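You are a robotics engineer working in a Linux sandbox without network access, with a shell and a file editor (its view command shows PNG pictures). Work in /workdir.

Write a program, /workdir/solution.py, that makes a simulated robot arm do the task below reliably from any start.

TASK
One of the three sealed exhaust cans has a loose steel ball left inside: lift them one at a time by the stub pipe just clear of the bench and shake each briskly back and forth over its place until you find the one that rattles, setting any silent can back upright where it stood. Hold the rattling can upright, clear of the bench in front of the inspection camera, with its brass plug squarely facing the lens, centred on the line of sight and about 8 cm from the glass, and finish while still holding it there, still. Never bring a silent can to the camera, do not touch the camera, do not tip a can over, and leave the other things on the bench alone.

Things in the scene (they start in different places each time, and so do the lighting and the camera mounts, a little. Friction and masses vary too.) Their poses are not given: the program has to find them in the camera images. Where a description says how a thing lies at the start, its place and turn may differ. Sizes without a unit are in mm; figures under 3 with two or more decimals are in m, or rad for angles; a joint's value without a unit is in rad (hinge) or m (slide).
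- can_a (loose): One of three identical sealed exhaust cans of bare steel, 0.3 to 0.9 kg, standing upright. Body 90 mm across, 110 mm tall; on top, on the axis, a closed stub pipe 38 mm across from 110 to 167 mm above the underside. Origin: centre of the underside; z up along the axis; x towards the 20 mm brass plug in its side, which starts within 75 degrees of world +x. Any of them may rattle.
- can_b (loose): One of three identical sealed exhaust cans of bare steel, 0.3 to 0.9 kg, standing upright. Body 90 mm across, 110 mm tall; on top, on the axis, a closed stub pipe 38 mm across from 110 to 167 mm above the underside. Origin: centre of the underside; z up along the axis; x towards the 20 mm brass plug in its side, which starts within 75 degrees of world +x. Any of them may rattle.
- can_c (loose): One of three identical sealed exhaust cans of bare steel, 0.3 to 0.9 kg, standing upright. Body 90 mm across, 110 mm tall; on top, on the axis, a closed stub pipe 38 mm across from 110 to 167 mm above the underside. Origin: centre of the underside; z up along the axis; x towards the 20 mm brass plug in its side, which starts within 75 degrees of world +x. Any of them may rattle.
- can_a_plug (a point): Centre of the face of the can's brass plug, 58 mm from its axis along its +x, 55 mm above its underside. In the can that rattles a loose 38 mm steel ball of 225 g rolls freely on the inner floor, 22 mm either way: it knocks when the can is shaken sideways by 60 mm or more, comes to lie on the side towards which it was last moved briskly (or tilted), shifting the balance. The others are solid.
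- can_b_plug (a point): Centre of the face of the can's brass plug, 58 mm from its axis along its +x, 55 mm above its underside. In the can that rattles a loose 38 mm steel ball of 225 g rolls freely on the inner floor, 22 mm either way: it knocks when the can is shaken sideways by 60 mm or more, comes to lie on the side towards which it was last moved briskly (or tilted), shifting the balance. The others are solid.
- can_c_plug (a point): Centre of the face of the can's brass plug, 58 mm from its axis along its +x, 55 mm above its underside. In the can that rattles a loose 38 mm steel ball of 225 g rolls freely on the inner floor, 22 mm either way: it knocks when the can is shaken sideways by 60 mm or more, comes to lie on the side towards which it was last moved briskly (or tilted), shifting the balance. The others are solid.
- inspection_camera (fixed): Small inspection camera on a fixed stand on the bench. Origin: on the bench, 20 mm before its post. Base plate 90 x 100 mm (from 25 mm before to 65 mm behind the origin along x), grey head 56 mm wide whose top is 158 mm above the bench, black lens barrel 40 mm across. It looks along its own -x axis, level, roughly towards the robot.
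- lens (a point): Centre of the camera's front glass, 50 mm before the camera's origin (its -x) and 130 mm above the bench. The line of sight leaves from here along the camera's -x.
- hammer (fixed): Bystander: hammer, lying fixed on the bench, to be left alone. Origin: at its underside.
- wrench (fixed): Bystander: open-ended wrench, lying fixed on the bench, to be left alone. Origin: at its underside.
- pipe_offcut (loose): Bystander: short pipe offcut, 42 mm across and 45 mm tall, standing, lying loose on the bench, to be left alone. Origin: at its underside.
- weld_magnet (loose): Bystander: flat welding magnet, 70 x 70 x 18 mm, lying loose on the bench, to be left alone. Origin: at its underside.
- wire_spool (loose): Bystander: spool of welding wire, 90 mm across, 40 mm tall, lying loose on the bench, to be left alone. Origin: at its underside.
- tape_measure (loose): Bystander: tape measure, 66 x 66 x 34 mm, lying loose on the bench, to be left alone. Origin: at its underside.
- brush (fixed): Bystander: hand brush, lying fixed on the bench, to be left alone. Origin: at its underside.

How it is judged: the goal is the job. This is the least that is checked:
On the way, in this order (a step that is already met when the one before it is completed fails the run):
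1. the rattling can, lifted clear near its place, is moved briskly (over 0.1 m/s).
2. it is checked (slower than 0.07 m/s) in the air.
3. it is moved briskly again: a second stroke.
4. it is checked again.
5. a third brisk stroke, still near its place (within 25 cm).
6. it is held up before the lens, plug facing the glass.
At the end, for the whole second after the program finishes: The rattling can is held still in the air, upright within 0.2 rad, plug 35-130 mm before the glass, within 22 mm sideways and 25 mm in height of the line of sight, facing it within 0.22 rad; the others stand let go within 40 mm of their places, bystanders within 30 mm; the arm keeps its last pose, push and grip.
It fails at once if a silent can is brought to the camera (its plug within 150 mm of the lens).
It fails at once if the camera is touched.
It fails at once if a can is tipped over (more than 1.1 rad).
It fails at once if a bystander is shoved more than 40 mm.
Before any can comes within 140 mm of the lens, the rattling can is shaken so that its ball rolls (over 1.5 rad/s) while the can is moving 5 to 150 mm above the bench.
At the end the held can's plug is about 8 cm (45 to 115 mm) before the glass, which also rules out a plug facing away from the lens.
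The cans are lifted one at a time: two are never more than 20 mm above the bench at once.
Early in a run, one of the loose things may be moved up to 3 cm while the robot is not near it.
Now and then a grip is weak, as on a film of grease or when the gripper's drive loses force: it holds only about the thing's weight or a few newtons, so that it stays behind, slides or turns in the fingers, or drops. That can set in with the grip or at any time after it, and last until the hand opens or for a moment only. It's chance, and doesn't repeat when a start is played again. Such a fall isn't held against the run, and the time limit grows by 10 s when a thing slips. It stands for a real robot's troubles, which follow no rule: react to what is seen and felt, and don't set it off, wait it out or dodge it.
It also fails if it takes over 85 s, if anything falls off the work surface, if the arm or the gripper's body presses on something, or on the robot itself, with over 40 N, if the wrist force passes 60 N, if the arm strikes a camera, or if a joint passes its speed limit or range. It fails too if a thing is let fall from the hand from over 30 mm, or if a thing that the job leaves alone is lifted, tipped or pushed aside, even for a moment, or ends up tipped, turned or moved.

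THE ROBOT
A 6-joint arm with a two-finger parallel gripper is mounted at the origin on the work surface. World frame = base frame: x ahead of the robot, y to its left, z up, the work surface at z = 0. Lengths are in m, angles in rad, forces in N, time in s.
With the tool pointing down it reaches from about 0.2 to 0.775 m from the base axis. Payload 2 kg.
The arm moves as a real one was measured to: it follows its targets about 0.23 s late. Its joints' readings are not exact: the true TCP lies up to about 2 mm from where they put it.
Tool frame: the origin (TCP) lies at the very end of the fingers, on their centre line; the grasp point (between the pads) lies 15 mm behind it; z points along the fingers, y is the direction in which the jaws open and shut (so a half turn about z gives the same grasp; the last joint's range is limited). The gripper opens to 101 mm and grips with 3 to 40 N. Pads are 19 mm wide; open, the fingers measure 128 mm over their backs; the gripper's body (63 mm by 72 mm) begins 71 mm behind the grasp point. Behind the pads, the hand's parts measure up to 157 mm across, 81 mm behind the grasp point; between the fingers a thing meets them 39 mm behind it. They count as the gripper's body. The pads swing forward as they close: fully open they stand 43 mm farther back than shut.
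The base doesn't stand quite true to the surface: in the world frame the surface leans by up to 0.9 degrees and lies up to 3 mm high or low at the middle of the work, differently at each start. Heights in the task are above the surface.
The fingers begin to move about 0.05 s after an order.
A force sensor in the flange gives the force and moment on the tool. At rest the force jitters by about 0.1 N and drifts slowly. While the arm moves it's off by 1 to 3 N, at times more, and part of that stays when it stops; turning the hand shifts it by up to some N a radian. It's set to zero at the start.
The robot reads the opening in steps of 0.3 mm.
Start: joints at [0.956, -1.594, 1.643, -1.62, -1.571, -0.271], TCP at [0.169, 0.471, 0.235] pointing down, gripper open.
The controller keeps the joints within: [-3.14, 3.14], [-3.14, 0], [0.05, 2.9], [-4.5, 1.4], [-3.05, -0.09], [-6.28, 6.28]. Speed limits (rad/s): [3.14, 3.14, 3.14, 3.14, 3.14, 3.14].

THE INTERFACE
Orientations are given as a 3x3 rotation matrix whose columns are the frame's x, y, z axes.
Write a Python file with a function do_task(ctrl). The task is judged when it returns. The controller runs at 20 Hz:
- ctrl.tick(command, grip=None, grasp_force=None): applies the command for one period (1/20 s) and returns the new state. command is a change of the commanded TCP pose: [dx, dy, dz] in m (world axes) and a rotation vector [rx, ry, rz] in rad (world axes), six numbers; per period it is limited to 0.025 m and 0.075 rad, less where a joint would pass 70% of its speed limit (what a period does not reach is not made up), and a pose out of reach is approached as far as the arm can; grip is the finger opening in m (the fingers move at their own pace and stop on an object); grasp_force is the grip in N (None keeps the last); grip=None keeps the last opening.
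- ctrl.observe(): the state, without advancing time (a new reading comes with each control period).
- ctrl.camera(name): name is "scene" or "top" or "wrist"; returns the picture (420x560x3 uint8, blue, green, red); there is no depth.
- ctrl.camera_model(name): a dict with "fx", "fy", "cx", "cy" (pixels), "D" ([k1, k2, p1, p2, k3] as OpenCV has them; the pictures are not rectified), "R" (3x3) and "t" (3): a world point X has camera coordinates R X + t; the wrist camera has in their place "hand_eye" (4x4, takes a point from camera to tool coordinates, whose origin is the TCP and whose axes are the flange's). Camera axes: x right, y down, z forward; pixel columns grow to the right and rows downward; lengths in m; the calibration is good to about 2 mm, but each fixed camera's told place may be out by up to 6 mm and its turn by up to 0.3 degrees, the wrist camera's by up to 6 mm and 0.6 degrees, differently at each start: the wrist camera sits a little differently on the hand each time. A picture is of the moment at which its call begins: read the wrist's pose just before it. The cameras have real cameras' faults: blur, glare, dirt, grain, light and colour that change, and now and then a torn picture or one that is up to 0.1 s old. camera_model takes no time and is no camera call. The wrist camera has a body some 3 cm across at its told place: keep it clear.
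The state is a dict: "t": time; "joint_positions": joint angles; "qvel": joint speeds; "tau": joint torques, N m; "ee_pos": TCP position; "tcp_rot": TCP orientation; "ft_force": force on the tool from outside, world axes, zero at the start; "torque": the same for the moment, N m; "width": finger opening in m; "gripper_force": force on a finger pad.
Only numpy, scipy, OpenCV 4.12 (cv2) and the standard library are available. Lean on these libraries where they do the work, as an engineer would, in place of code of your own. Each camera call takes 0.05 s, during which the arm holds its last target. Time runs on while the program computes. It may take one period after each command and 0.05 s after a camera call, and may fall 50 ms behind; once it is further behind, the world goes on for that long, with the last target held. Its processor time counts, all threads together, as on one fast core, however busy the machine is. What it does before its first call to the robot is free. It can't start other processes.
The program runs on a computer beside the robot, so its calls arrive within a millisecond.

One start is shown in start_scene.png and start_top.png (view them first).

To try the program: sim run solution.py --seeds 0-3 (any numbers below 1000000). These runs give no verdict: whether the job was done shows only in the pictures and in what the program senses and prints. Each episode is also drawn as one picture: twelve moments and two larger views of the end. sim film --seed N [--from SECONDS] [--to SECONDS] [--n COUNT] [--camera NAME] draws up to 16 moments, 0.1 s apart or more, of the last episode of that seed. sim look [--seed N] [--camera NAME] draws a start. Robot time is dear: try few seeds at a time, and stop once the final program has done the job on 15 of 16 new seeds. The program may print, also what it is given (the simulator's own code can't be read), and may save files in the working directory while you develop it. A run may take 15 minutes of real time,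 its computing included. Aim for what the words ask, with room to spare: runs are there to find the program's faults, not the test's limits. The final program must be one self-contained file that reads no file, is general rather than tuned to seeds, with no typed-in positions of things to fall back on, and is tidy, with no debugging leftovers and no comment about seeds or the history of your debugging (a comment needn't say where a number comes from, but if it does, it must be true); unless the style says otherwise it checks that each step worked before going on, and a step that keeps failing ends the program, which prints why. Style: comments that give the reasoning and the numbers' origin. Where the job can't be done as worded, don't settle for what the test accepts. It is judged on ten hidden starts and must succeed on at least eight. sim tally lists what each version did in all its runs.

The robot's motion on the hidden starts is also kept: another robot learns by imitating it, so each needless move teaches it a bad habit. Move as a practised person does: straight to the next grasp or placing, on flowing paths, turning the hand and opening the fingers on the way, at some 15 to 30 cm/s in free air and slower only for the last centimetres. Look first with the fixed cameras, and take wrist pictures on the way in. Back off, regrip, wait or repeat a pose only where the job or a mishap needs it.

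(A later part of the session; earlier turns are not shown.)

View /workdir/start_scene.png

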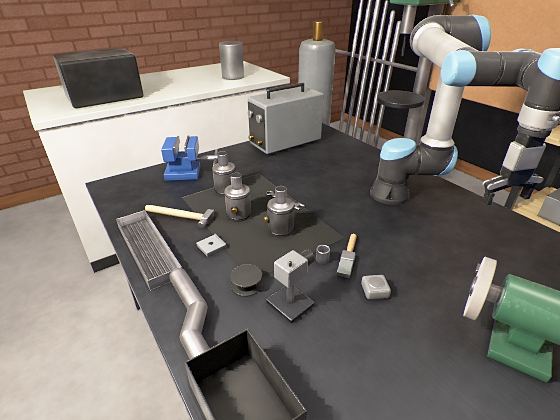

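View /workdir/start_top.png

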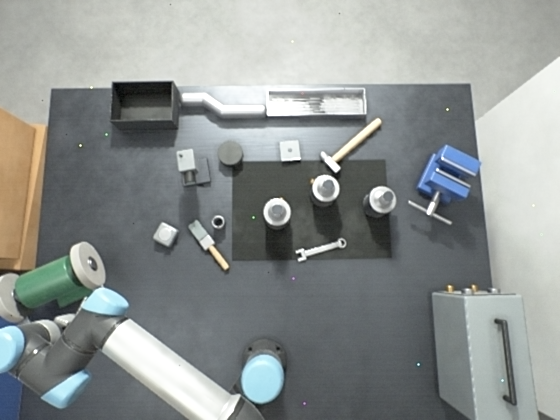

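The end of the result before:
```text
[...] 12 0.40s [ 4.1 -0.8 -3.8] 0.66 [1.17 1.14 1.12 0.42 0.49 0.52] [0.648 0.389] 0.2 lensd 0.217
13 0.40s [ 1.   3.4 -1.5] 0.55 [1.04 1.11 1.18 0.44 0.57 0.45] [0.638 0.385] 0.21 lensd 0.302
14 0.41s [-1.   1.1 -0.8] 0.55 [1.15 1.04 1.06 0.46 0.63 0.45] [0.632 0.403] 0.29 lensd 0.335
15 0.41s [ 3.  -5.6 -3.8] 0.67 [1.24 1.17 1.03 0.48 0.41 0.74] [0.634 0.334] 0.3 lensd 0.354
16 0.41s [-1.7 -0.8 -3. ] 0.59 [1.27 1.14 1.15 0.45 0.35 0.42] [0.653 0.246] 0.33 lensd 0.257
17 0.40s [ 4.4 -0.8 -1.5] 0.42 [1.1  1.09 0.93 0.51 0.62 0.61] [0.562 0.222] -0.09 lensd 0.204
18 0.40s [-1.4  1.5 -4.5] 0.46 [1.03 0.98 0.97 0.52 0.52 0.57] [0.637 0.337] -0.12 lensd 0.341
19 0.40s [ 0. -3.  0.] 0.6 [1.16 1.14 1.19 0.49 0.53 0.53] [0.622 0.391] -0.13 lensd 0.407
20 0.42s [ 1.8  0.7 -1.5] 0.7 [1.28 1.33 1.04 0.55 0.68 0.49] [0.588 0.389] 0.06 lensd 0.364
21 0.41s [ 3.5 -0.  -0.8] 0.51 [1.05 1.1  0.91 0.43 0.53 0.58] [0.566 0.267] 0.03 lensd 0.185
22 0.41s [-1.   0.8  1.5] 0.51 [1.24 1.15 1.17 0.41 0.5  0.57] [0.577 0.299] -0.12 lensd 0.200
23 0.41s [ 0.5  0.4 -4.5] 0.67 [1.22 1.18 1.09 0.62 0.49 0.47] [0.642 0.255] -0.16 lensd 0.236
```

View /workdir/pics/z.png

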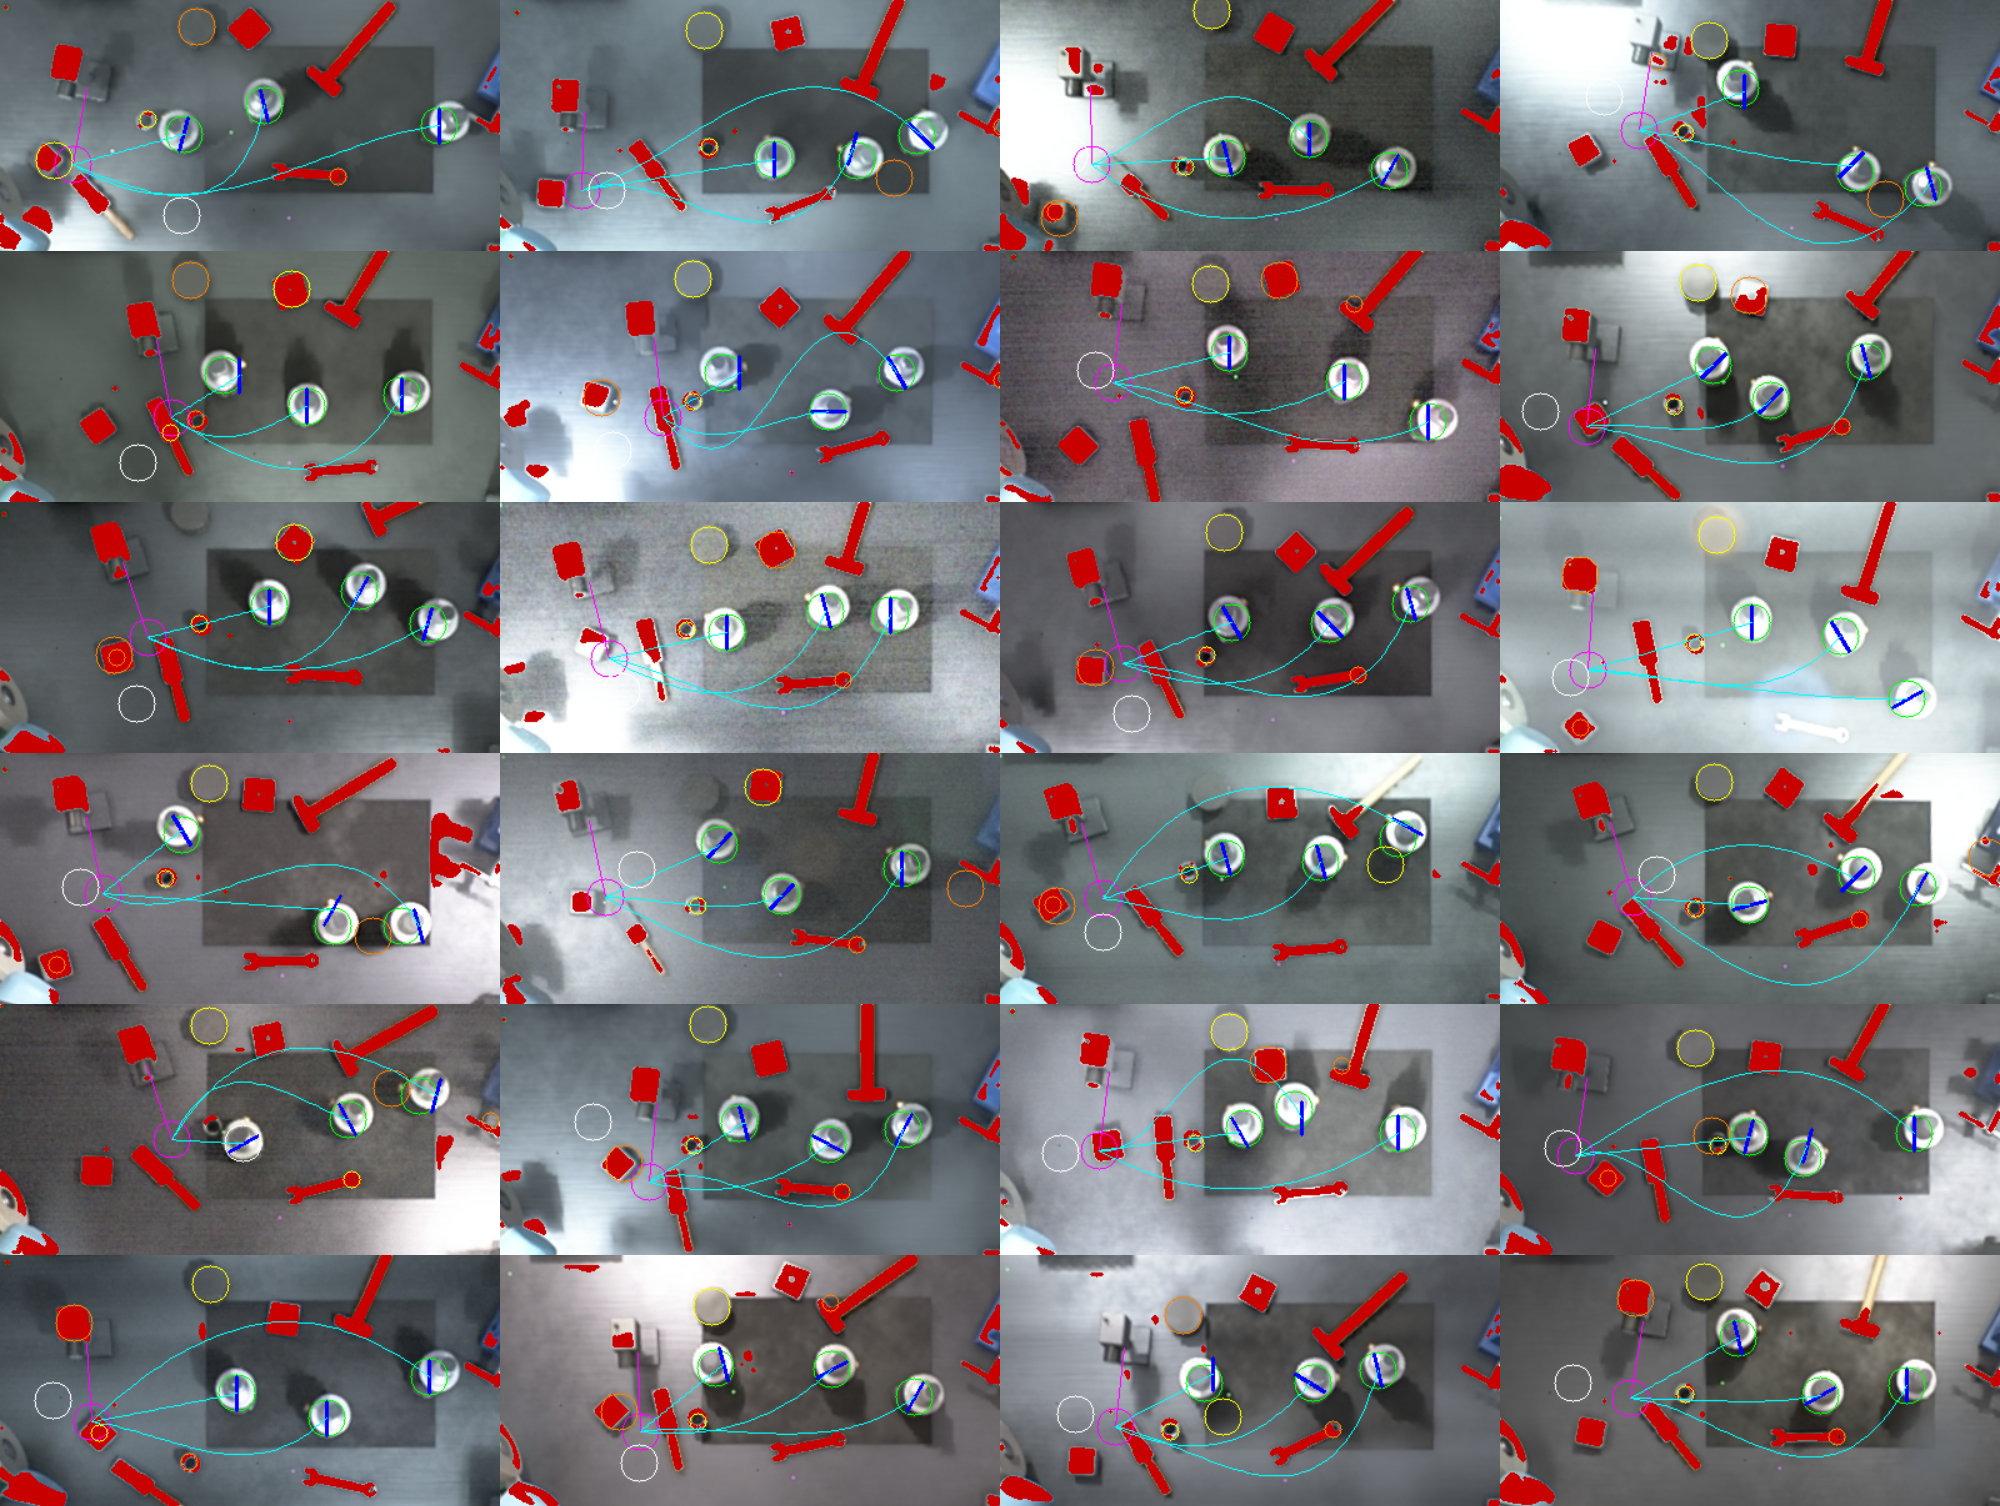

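```bash
cd /workdir; cat > dev/mk.py <<'E'
src=open('/workdir/solution.py').read()
src+='''

_do=do_task
def do_task(ctrl):
    import pickle,time,traceback
    L={'log':[],'pics':[],'ev':[],'m':{n:ctrl.camera_model(n) for n in('top','scene','wrist')}}
    class W:
        observe=staticmethod(ctrl.observe);camera_model=staticmethod(ctrl.camera_model)
        def tick(s,c,g=None,f=None):
            r=ctrl.tick(c,g,f);L['log'].append((c,g,r));return r
        def camera(s,n):
            st=ctrl.observe();p=ctrl.camera(n);L['pics'].append((n,st,p,cur[-1]));return p
    cur=['']
    def wrapf(name):
        f=getattr(Job,name)
        def g(self,*a,**k):
            L['job']=self;cur.append(name);t0=ctrl.observe()['t']
            try: r=f(self,*a,**k)
            finally: cur.pop()
            c=a[0] if a and isinstance(a[0],Can) else None
            L['ev'].append((name,t0,ctrl.observe()['t'],r if name in('measure_seat','shake') else None,None if c is None else (c.place,c.plug),self.seat,self.weight,a[0] if name=='shake' else None));return r
        setattr(Job,name,g)
    for n in('sight','measure_seat','shake','close','lift','set_down','present','recover','reach_for'): wrapf(n)
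    #FAULT
    try: _do(W())
    except Exception: print(traceback.format_exc())
    print('end %.1f'%ctrl.observe()['t'])
    w=W();cur.append('end')
    for n in('top','scene','wrist'): w.camera(n)
    j=L.pop('job',None)
    if j: L.update(he=j.arm.hand_eye,insp=j.bench.inspection_pose(),fits=j.bench.inspection_fits,terr=j.bench.top_errors,cans=[vars(c) for c in j.bench.cans],seat=j.seat,pih=j.plug_in_hand)
    fn='/workdir/data/tmp_%d.pkl'%time.time_ns();pickle.dump(L,open(fn,'wb'));print(fn)
'''
open('/workdir/dev/rec.py','w').write(src)
E
cat > dev/run.sh <<'E'
cd /workdir; python3 dev/mk.py; sim run dev/rec.py --seeds $1 | python3 dev/ren.py run v
E
cat > dev/ev.py <<'E'
import pickle,sys;from plot import *
np.set_printoptions(suppress=True,linewidth=200)
L=pickle.load(open('data/run_%s.pkl'%sys.argv[1],'rb'));f=lambda x:None if x is None else (np.array(x)*1000).round(1)
for n,t0,t1,r,c,seat,w,_ in L['ev']:
    print('%-12s %.2f-%.2f'%(n,t0,t1),'' if r is None else (round(r,3) if n=='shake' else (f(r[0]),r[1] and round(r[1],2))),'' if c is None else (f(c[0]),c[1] and round(c[1],2)),'seat',f(seat),round(w,1))
lg=L['log'];t=np.array([s['t'] for _,_,s in lg]);g=lambda k:np.array([s[k] for _,_,s in lg]);p=g('ee_pos');v=np.r_[0,np.linalg.norm(np.diff(p,axis=0),axis=1)/np.diff(t)]
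plot([('xy',t,p[:,:2]),('z',t,p[:,2]),('v',t,v),('F',t,g('ft_force')),('M',t,g('torque')),('w,gf',t,np.c_[g('width')*400,g('gripper_force')])],'pics/p.png')
E
bash dev/run.sh 3-4; python3 dev/ev.py 3;python3 dev/ev.py 4
```

View /workdir/pics/p.png

```text
seed 3: ran (12.17 s, 0.38 s of it while the program computed)
  peaks (forces smoothed over 0.04 s; joint_speed as a share of its limit): {'wrist_N': 9.51, 'joint_speed': 0.24}
  printed:
    can at [0.588 0.026]: knocking 0.602 N m, rattles
    holding the rattling can before the lens
    end 10.7
seed 4: ran (19.53 s, 0.38 s of it while the program computed)
  peaks (forces smoothed over 0.04 s; joint_speed as a share of its limit): {'wrist_N': 17.33, 'joint_speed': 0.34}
  printed:
    can at [0.504 0.061]: knocking 0.025 N m, silent
    can at [ 0.429 -0.137]: knocking 0.677 N m, rattles
    holding the rattling can before the lens
    end 18.1
seed 3 drawn, picture: /workdir/pics/film_33_3.png
seed 4 drawn, picture: /workdir/pics/film_33_4.png
2 run
sight        3.48-3.52  (array([589.3,  26.3,   0. ]), np.float64(-0.5)) seat None 0.0
sight        4.28-4.33  (array([588.4,  25.5,   1.5]), np.float64(-0.48)) seat None 0.0
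reach_for    0.72-4.33  (array([588.4,  25.5,   1.5]), np.float64(-0.48)) seat None 0.0
close        4.33-4.83  (array([588.4,  25.5,   1.5]), np.float64(-0.48)) seat [   0.    0. -126.] 0.0
measure_seat 5.47-5.53 (array([  -0.3,    0. , -132. ]), np.float64(-0.5))  seat [   0.    0. -126.] 0.0
lift         4.83-5.53  (array([588.4,  25.5,   1.5]), np.float64(-0.48)) seat [  -0.3    0.  -132. ] 8.4
measure_seat 8.43-8.47 (array([   0.6,    0. , -130.5]), np.float64(-0.51))  seat [  -0.3    0.  -132. ] 8.4
shake        5.53-8.47 0.602  seat [   0.6    0.  -130.5] 8.4
measure_seat 10.68-10.72 (array([  -1.2,   -0.3, -135. ]), np.float64(-0.5))  seat [   0.6    0.  -130.5] 8.4
present      8.47-10.72  (array([588.4,  25.5,   1.5]), np.float64(-0.48)) seat [  -1.2   -0.3 -135. ] 8.4
sight        3.13-3.18  (array([503.7,  60.6,  -3. ]), np.float64(-1.05)) seat None 0.0
sight        3.93-3.98  (array([503.7,  61.3,   3. ]), np.float64(-1.03)) seat None 0.0
reach_for    0.73-3.98  (array([503.7,  61.3,   3. ]), np.float64(-1.03)) seat None 0.0
close        3.98-4.48  (array([503.7,  61.3,   3. ]), np.float64(-1.03)) seat [   0.    0. -126.] 0.0
measure_seat 5.13-5.18 (array([  -0.2,    0.1, -130.5]), np.float64(-0.69))  seat [   0.    0. -126.] 0.0
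lift         4.48-5.18  (array([503.7,  61.3,   3. ]), np.float64(-1.03)) seat [  -0.2    0.1 -130.5] 5.9
measure_seat 8.08-8.13 (array([  -0.8,   -0.2, -132. ]), np.float64(-0.69))  seat [  -0.2    0.1 -130.5] 5.9
shake        5.18-8.13 0.025  seat [  -0.8   -0.2 -132. ] 5.9
set_down     8.13-9.03  (array([503.3,  59.1,   3. ]), np.float64(-1.04)) seat [  -0.8   -0.2 -132. ] 5.9
sight        10.43-10.48  (array([ 429.2, -137.2,    1.5]), np.float64(-0.28)) seat [  -0.8   -0.2 -132. ] 5.9
sight        11.23-11.28  (array([ 429.1, -137.2,    3. ]), np.float64(-0.27)) seat [  -0.8   -0.2 -132. ] 5.9
reach_for    9.28-11.28  (array([ 429.1, -137.2,    3. ]), np.float64(-0.27)) seat [  -0.8   -0.2 -132. ] 5.9
close        11.28-11.78  (array([ 429.1, -137.2,    3. ]), np.float64(-0.27)) seat [   0.    0. -126.] 0.0
measure_seat 12.43-12.48 (array([   0.8,    0. , -124.5]), np.float64(-0.28))  seat [   0.    0. -126.] 0.0
lift         11.78-12.48  (array([ 429.1, -137.2,    3. ]), np.float64(-0.27)) seat [   0.8    0.  -124.5] 6.2
measure_seat 15.38-15.43 (array([  -0. ,    0.1, -127.5]), np.float64(-0.27))  seat [   0.8    0.  -124.5] 6.2
shake        12.48-15.43 0.677  seat [  -0.     0.1 -127.5] 6.2
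measure_seat 18.03-18.08 (array([   0.3,    0.4, -126. ]), np.float64(-0.27))  seat [  -0.     0.1 -127.5] 6.2
present      15.43-18.08  (array([ 429.1, -137.2,    3. ]), np.float64(-0.27)) seat [   0.3    0.4 -126. ] 6.2
```

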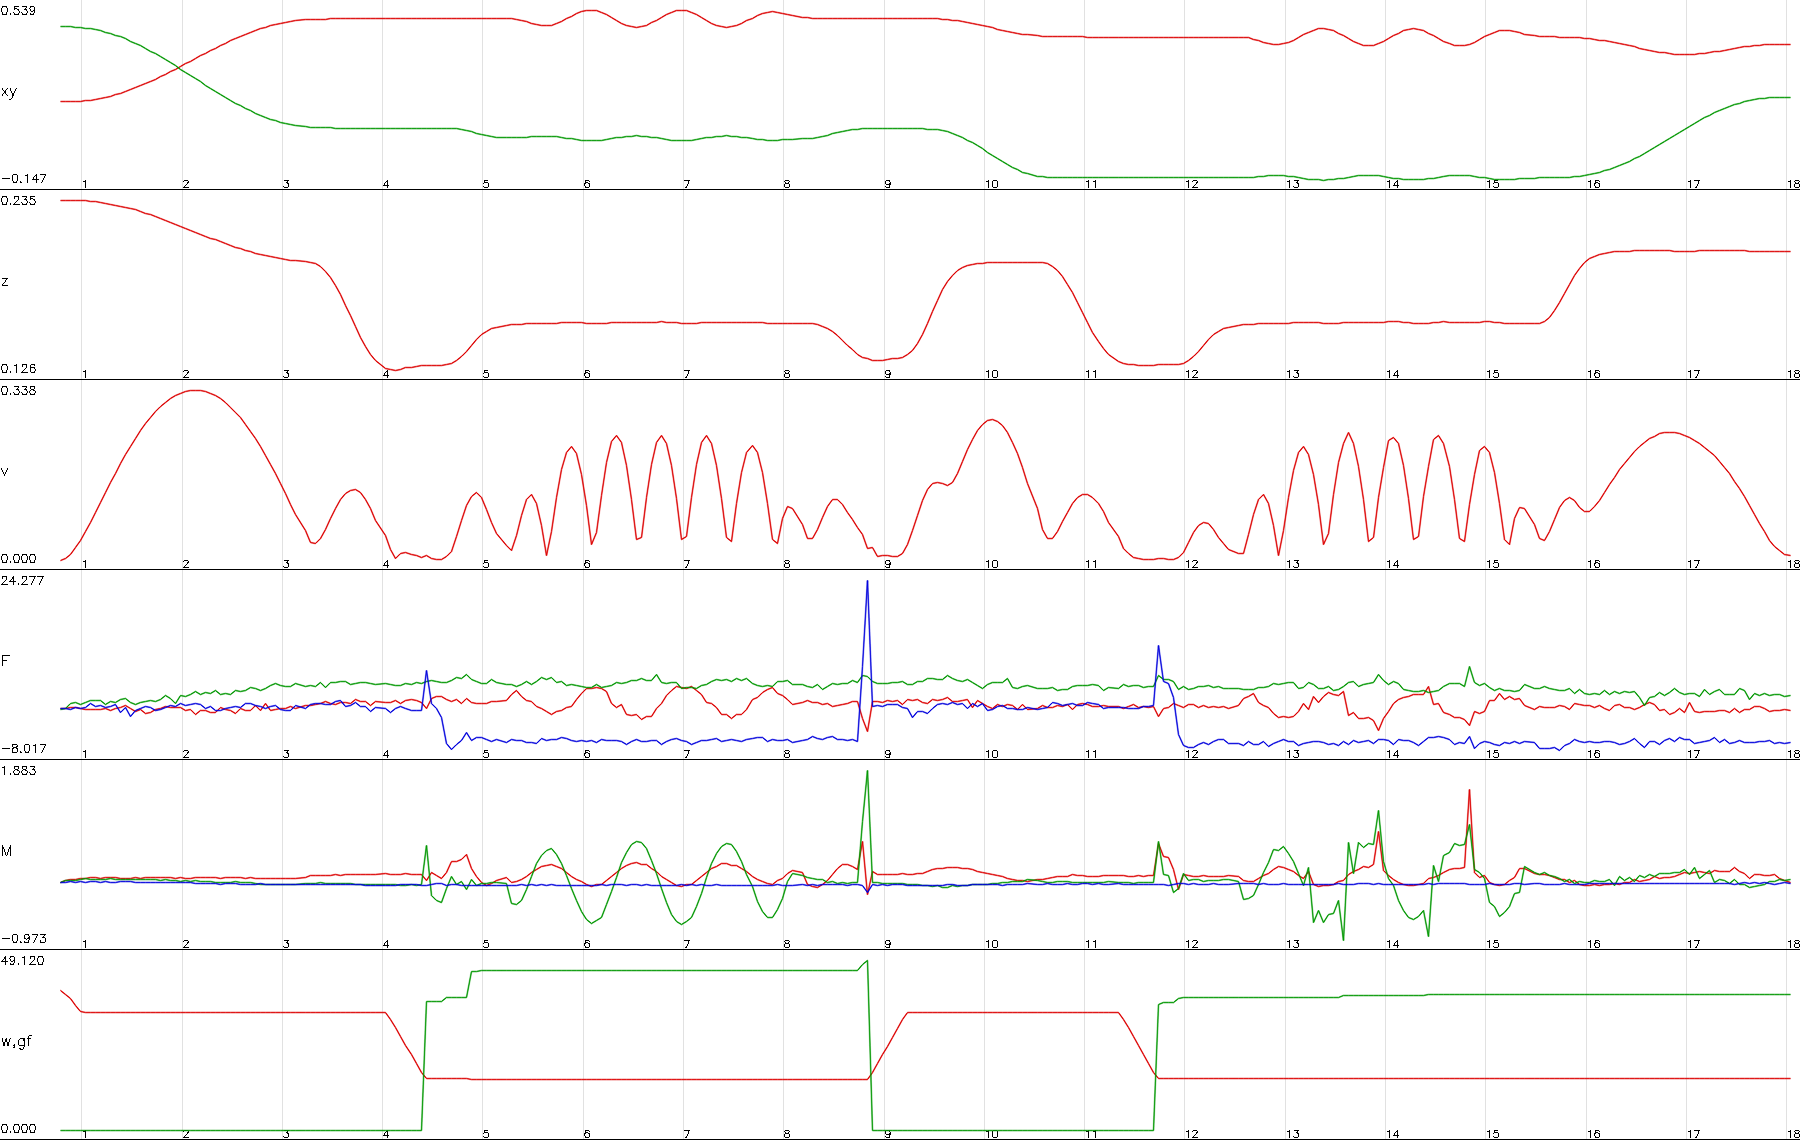

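```bash
cd /workdir; cat > dev/ov.py <<'E'
import sys,pickle;sys.path.insert(0,'/workdir');from solution import *
def wv(L,p):
    st=p[1];T=np.eye(4);T[:3,:3]=st['tcp_rot'];T[:3,3]=st['ee_pos'];C=np.linalg.inv(T@L['he']);return View(p[2],L['m']['wrist'],C[:3,:3],C[:3,3])
if __name__=='__main__':
  ims=[]
  for k in sys.argv[1:]:
    L=pickle.load(open(f'data/run_{k}.pkl','rb'))
    for p in L['pics']:
        if p[0]!='wrist' or p[3] not in('sight','measure_seat'): continue
        v=wv(L,p);g=p[1]['ee_pos']-[0,0,.13] if p[3]!='sight' else p[1]['ee_pos']*[1,1,0]
        pl,s=v.locate_can(g,.03,.012);a=find_plug(v,pl)
        im=cv2.resize(p[2][100:300,180:360],None,fx=2.2,fy=2.2,interpolation=cv2.INTER_CUBIC);P=lambda x:((v.pixels(x)-[180,100]+.5)*2.2).astype(int)
        for u in P(can_edges(v.eye-pl)[:,0]+pl): cv2.circle(im,tuple(u),1,(0,0,255),-1)
        if a is not None: cv2.circle(im,tuple(P(pl+.056*heading(a)+[0,0,.06])),3,(255,0,0),-1)
        cv2.putText(im,'%s %.1f %s %.2f z%.0f'%(k,p[1]['t'],p[3],s,1000*(pl-g)[2]),(3,15),0,.5,(0,255,255));ims.append(im)
  ims=ims[:20]
  while len(ims)%5: ims.append(ims[0]*0)
  cv2.imwrite('pics/w.png',np.vstack([np.hstack(ims[j:j+5]) for j in range(0,len(ims),5)]))
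E
python3 dev/ov.py 3 4
python3 -c "
import pickle,numpy as np
np.set_printoptions(suppress=True,linewidth=200)
L=pickle.load(open('data/run_4.pkl','rb'))
for c,g,s in L['log']:
  if 4.2<s['t']<5.1 or 8.5<s['t']<9.1: print(round(s['t'],2),(s['ee_pos']*1000).round(1),s['ft_force'].round(1),s['torque'].round(2),round(s['width']*1000,1),round(s['gripper_force'],1))"
```

View /workdir/pics/w.png

View /workdir/pics/film_33_4.png

```text
4.23 [503.7  61.  127.2] [ 1.5  4.5 -0.1] [ 0.14 -0.05 -0.05] 61.0 0.0
4.28 [503.7  61.1 127.7] [ 1.5  4.4 -0.5] [ 0.13 -0.04 -0.05] 54.6 0.0
4.33 [503.7  61.2 128.1] [ 1.4  4.9 -0.4] [ 0.13 -0.05 -0.05] 48.1 0.0
4.38 [503.7  61.2 128.4] [ 1.   4.7 -0.4] [ 0.13 -0.04 -0.05] 41.7 0.0
4.43 [503.9  61.3 128.8] [-0.1  5.   7.1] [ 0.03  0.61 -0.05] 36.9 37.0
4.48 [503.8  61.3 128.9] [1.7 5.1 0.8] [ 0.16 -0.22 -0.05] 36.9 37.2
4.53 [503.8  61.3 129. ] [ 2.2  5.1 -0. ] [ 0.11 -0.31 -0.03] 36.9 37.1
4.58 [503.8  61.3 129. ] [ 2.1  4.8 -1.8] [ 0.07 -0.35 -0.03] 36.9 37.1
4.63 [503.5  61.2 129.1] [ 1.7  4.9 -6.8] [ 0.16 -0.1  -0.06] 36.9 38.2
4.68 [503.2  60.7 129.9] [ 1.2  5.2 -7.9] [ 0.34  0.09 -0.05] 36.9 38.2
4.73 [503.1  59.3 131.7] [ 1.6  5.8 -6.9] [ 0.35 -0.04 -0.04] 36.9 38.2
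4.78 [503.2  56.5 134.4] [ 0.9  5.5 -6.3] [ 0.38  0.01 -0.05] 36.9 38.2
4.83 [503.4  52.4 138. ] [ 1.8  6.4 -4.6] [ 0.46 -0.12 -0.05] 36.9 38.2
4.88 [503.4  47.3 141.6] [ 1.   5.4 -6.2] [ 0.23  0.04 -0.06] 36.6 45.9
4.93 [503.5  41.7 145.3] [ 0.7  5.1 -5.6] [ 0.1  -0.06 -0.06] 36.6 45.9
4.98 [503.7  36.3 148.4] [ 0.8  4.6 -5.7] [-0.   -0.03 -0.06] 36.6 45.9
5.03 [503.6  31.9 150.6] [ 0.9  4.5 -6. ] [-0.05 -0.03 -0.06] 36.6 46.0
5.08 [503.6  28.5 152.2] [ 1.3  5.3 -6.3] [-0.02 -0.01 -0.06] 36.6 46.0
8.53 [504.4  45.4 147.9] [ 0.4  4.5 -5.9] [ 0.23 -0.03 -0.04] 36.6 46.0
8.58 [504.3  50.  144.9] [ 0.6  4.6 -6. ] [ 0.3  -0.01 -0.04] 36.6 46.0
8.63 [504.3  53.6 141.8] [ 0.8  4.5 -6.2] [ 0.29 -0.02 -0.05] 36.6 46.1
8.68 [504.2  56.1 138.7] [ 1.2  5.1 -6.1] [ 0.26 -0.01 -0.05] 36.6 46.1
8.73 [504.1  57.9 136. ] [ 1.1  4.8 -6.4] [ 0.21 -0.01 -0.05] 36.6 46.1
8.78 [504.1  59.1 133.7] [-2.1  6.2  7.9] [ 0.68  1.02 -0.06] 36.6 47.9
8.83 [504.8  59.7 133.2] [-4.5  6.  24.3] [-0.2   1.88 -0.18] 36.6 49.1
8.88 [504.6  60.1 132. ] [1.1 5.1 0.2] [ 0.18 -0.01 -0.04] 41.7 0.0
8.93 [504.3  60.1 131.8] [1.1 4.6 0.4] [ 0.13 -0.01 -0.05] 47.8 0.0
8.98 [504.3  59.9 132.1] [1.1 4.5 0.3] [ 0.12 -0.03 -0.05] 54.2 0.0
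9.03 [504.2  59.6 132.6] [1.4 4.6 0.6] [ 0.13 -0.02 -0.05] 60.7 0.0
9.08 [504.2  59.5 132.9] [1.2 4.9 0.7] [ 0.12 -0.02 -0.04] 67.1 0.0
```

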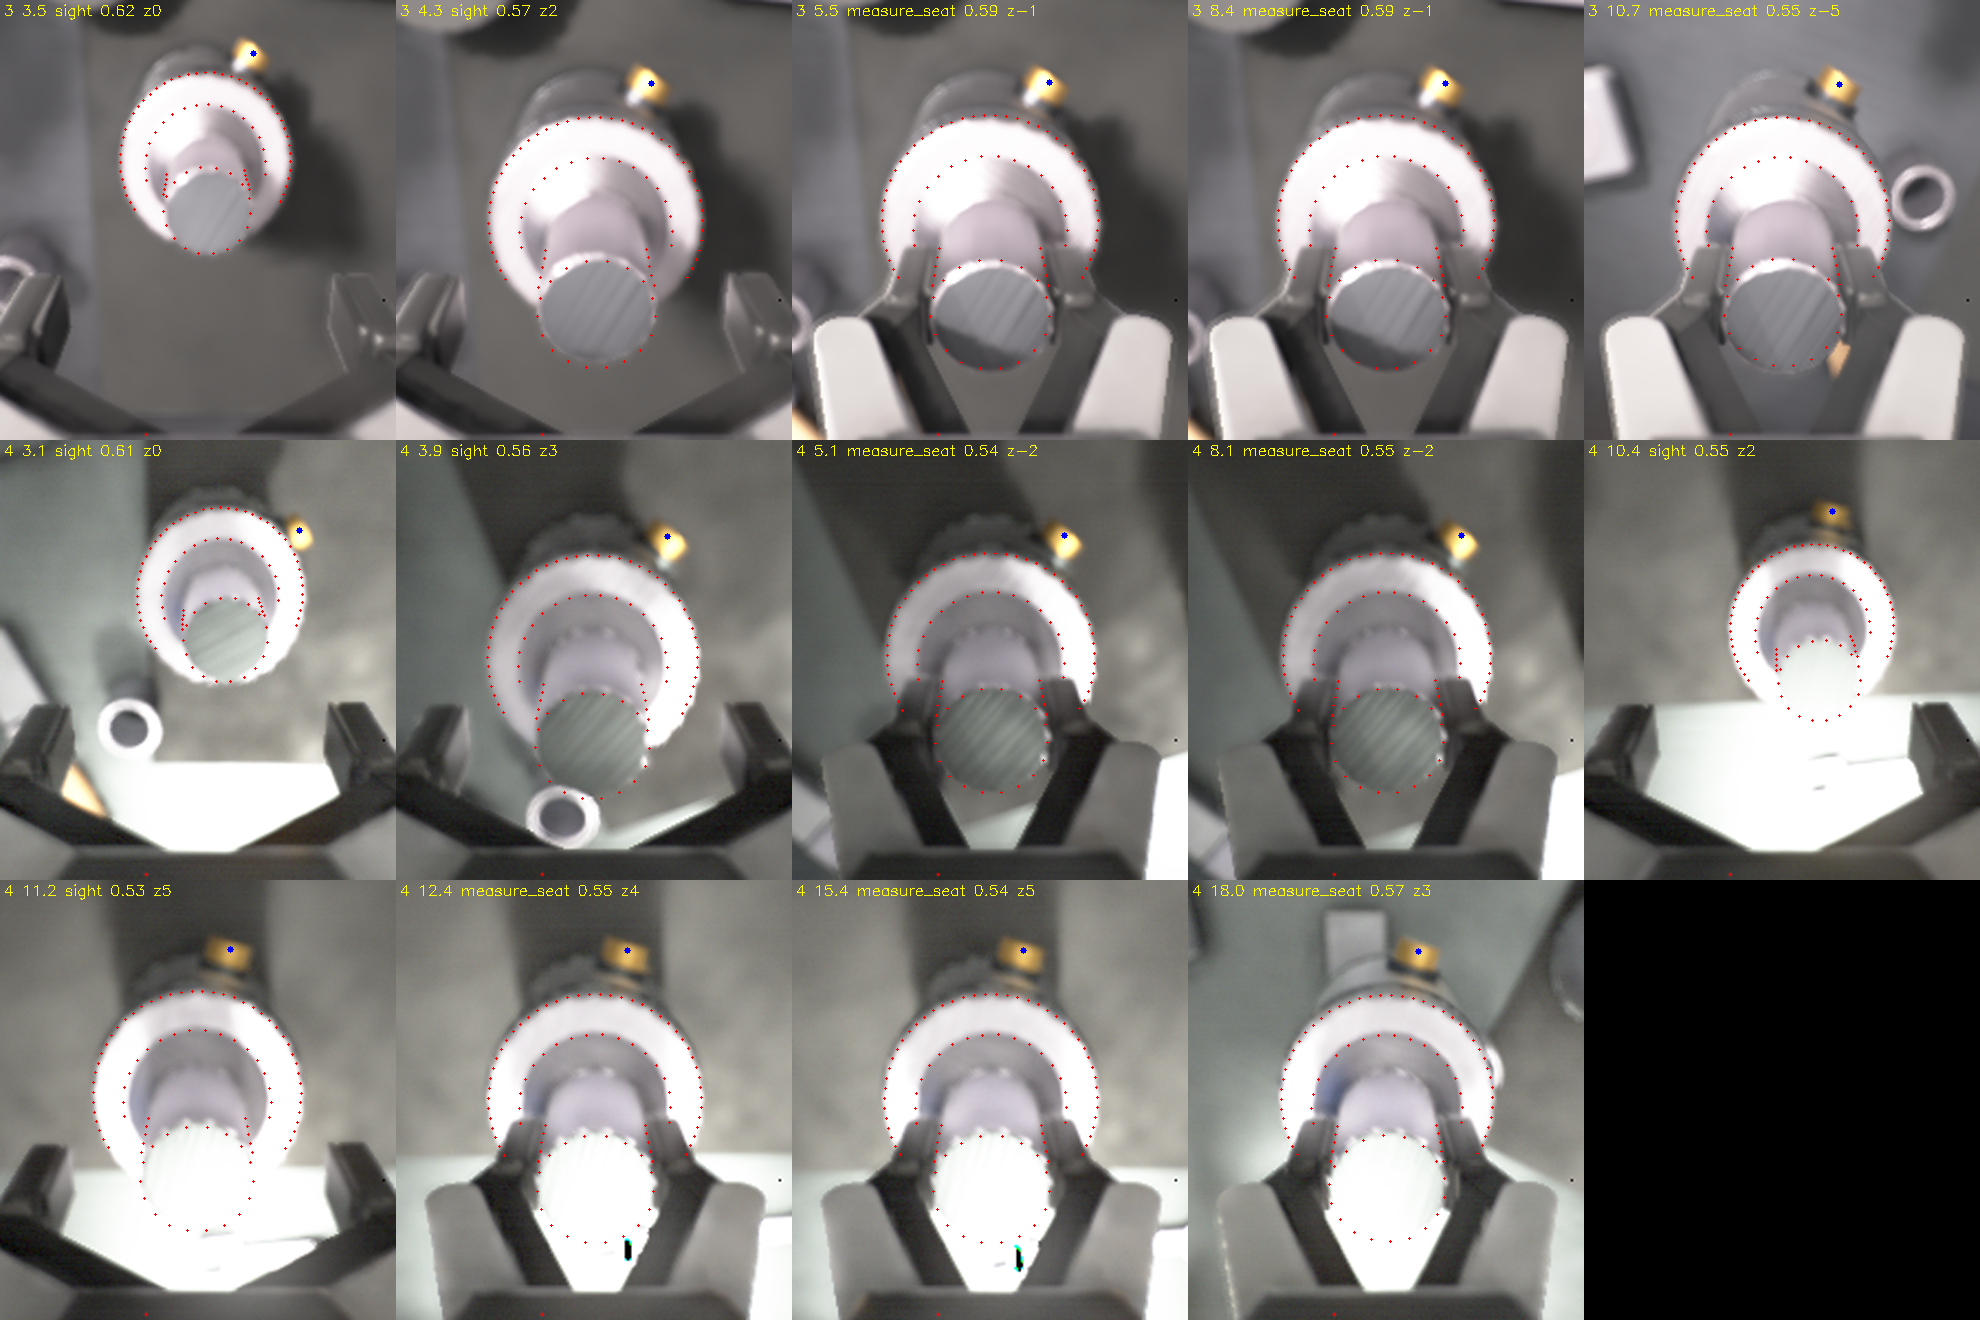

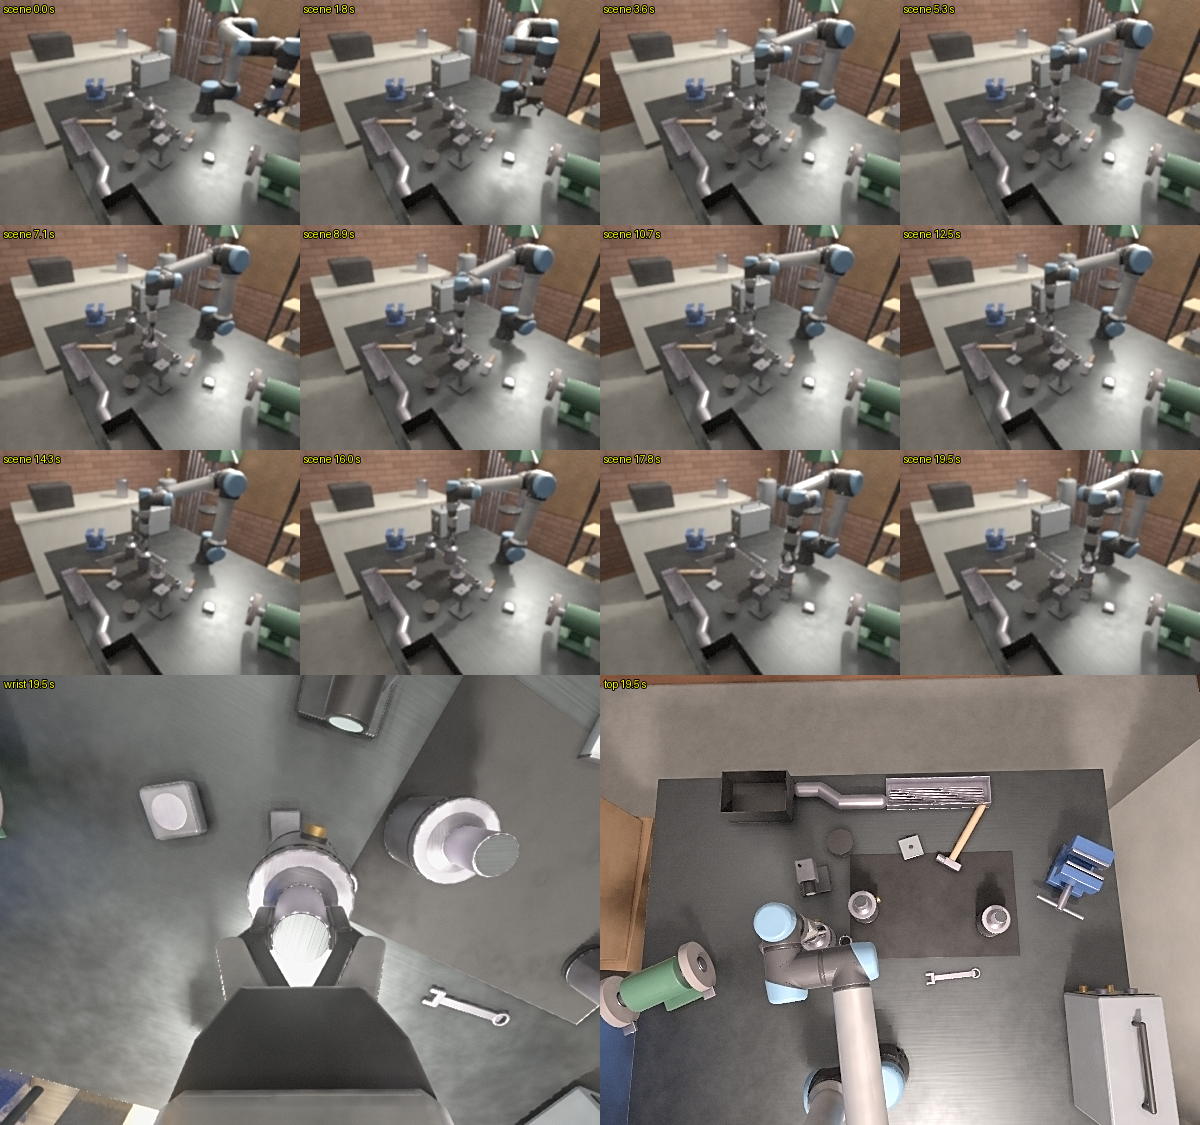

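```bash
cd /workdir; python3 - <<'E'
s=open('solution.py').read()
def between(a,b,new):
    global s
    i=s.index(a);j=s.index(b,i);s=s[:i]+new+s[j:]
def rep(a,b):
    global s
    assert a in s,a
    s=s.replace(a,b)
between("        self.rounds = []\n","        grey = np.uint8(15","        self.rounds = []\n        self.find_rounds(top, ~hidden)\n")
rep("self.find_bystanders(top, scene)","self.find_bystanders(top)");rep("def find_bystanders(self, top, scene)","def find_bystanders(self, top)")
between("    def refresh(self","    def note_top_error",'''    def find_rounds(self, view, where):
        """Add what looks like the offcut or the spool; a false one only costs some room."""
        for (radius, height), circles in (OFFCUT, (1.0, 0.78)), (SPOOL, (1.0,)):
            edges = np.concatenate([arc(radius * share, height, 48) for share in circles])
            beside_cans = np.all([flat_distance(MAP_XY, c.place) > CAN_R + radius - 0.005
                                  for c in self.cans], 0)
            for cell in peaks(plan_match(view.plan_edges(height), edges) * (where & beside_cans), 10):
                place, _ = view.locate(edges, on_bench(cell), 0.003)
                if view.roundness(edges, place) > ROUND:
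                    self.rounds.append((place, radius))

    def refresh(self, view, besides):
        """Look again at the loose things round a can: one may have been moved."""
        for can in self.cans:
            if can is not besides and flat_distance(can.place, besides.place) < 0.24:
                place, score = view.locate_can(can.place, 0.042)
                if score > 0.3:
                    can.place = place
        self.find_rounds(view, flat_distance(MAP_XY, besides.place) < 0.17)

''')
rep("TRIES = 4\n","TRIES = 4\nROUND = 0.15\n")
rep("for p, r, _ in self.rounds","for p, r in self.rounds")
between("    def sight(self","    def reach_for",'''    def sight(self, can, reach, gauge=False):
        """Update a standing can's place and plug from the wrist camera; returns the view."""
        for _ in range(TRIES):
            view = self.arm.look()
            place, score = view.locate_can(can.place, reach)
            if score > 0.3:
                if gauge:  # apparent size tells the height about as well as the bench is level
                    height = view.locate_can(place, 0.003, 0.009)[0][2] / 2
                    place = view.locate_can(np.r_[place[:2], height], 0.006)[0]
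                can.place = place
                plug = find_plug(view, place)
                can.plug = can.plug if plug is None else plug
                return view
            self.arm.run(0.1)
        raise Failure("the can is not standing where it should be")

''')
rep("view = self.sight(can, reach)","view = self.sight(can, 0.045, gauge=True)");rep("def reach_for(self, can, reach=0.045)","def reach_for(self, can)")
between("    def check_seat(self","    def finish_holding",'''    def check_seat(self, tolerance):
        """Raise Mishap if the can has slid or swung in the fingers; else return how it sits.

        The camera tells a shift across its line of sight to under 1 mm, along it only to 5 mm.
        A slide shows across it too, 0.4 mm for each mm, because the camera looks in aslant.
        """
        camera = self.arm.hand_eye[:3, 3] * [1, -1, -1]
        sight = camera - self.seat - [0, 0, RIM[1]]
        for _ in range(2):  # one bad picture is no slip
            seat, plug = self.measure_seat()
            if seat is not None:
                drop = seat[2] - self.seat[2]
                seat = seat - sight * drop / sight[2]
                if abs(drop) < 0.012 and abs(seat[0] - self.seat[0]) < tolerance:
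                    break
        else:
            raise Mishap("the can moved in the fingers")
        if self.arm.state["gripper_force"] < 0.4 * GRIP_FORCE:
            raise Mishap("the grip is weak")
        self.plug_in_hand = self.plug_in_hand if plug is None else plug
        return seat

''')
rep("        self.check_seat(0.005)\n","        self.seat = self.check_seat(0.004)  # closing may have nudged it a little\n")
rep("self.check_seat(0.004)\n        return knock","self.check_seat(0.0025)\n        return knock");rep("            self.check_seat(0.004)\n","            self.check_seat(0.0025)\n")
between("    def set_down(self","    def let_go",'''    def set_down(self, can, spot):
        """Stand the can on `spot`, creeping the last mm until the bench takes its weight."""
        arm = self.arm
        duration = self.move_over(spot)
        delay = max(0.0, duration - 0.35)
        arm.move([*arm.goal[:2], spot[2] - self.seat[2] + 0.008, arm.goal[3]], 0.45, delay)
        arm.add(lambda u: np.array([0, 0, -0.03 * u, 0]), 1.8, delay + 0.35)
        # A weak grip lets the can slide back up instead, so running out of travel is no failure.
        arm.run(delay + 0.3)
        arm.finish(LAG, until=lambda: arm.state["ft_force"][2] > self.empty_force + 1.5)
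        arm.halt()
        self.let_go(can)

''')
rep("self.set_down(can, spot, feel=True)","self.set_down(can, spot)");rep("                self.grasp_height = arm.goal[2]\n","")
rep("0.04 < can.knock < 0.08","0.07 < can.knock < 0.2");rep("can.knock > 0.06","can.knock > 0.12")
open('solution.py','w').write(s)
E
cat > dev/t2.py <<'E'
import sys,pickle;sys.path.insert(0,'/workdir');from solution import *
import solution as S;from ov import wv
orig=View.roundness;rec=[]
def r(self,e,p):
    x=orig(self,e,p);rec.append((p,np.hypot(*e[0,0,:2]),x));return x
View.roundness=r
ims=[]
def draw(v,tag):
    im=np.uint8(v.plan(v.bgr,.04))[::-1,::-1].copy();im=cv2.resize(im,None,fx=1.25,fy=1.25);P=lambda p:tuple(np.rint(((MAP_XY[-1,-1]-p[:2])[::-1]/CELL+.5)*1.25).astype(int))
    for p,ra,x in rec:
        if x>.05: cv2.circle(im,P(p),int(ra/CELL*1.25),(0,255,0) if x>S.ROUND else (0,128,255));cv2.putText(im,'%d'%(x*100),np.add(P(p),(8,-8)),0,.45,(0,255,255))
    cv2.putText(im,tag,(3,15),0,.5,(255,255,0));ims.append(im);rec.clear()
if sys.argv[1]=='top':
  for k in range(24):
    d=pickle.load(open(f'data/still_{k}.pkl','rb'));top,scene=[View(np.median(d[n],0),d[n+'_m'],d[n+'_m']['R'],d[n+'_m']['t']) for n in('top','scene')]
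    Bench(top,scene);draw(top,str(k))
else:
  for k in sys.argv[1:]:
    L=pickle.load(open(f'data/run_{k}.pkl','rb'));top,scene=[View(np.median([p[2] for p in L['pics'] if p[0]==n][:3],0),L['m'][n],L['m'][n]['R'],L['m'][n]['t']) for n in('top','scene')]
    b=Bench(top,scene);rec.clear()
    for p in L['pics']:
        if p[3]=='sight' and p[1]['ee_pos'][2]>.17:
            v=wv(L,p);c=min(b.cans,key=lambda c:flat_distance(c.place,p[1]['ee_pos']));b.refresh(v,c);draw(v,k)
ims=ims[:28]
while len(ims)%4: ims.append(ims[0]*0)
cv2.imwrite('pics/z.png',np.vstack([np.hstack(ims[j:j+4]) for j in range(0,len(ims),4)]))
E
python3 dev/t2.py top
```

View /workdir/pics/z.png

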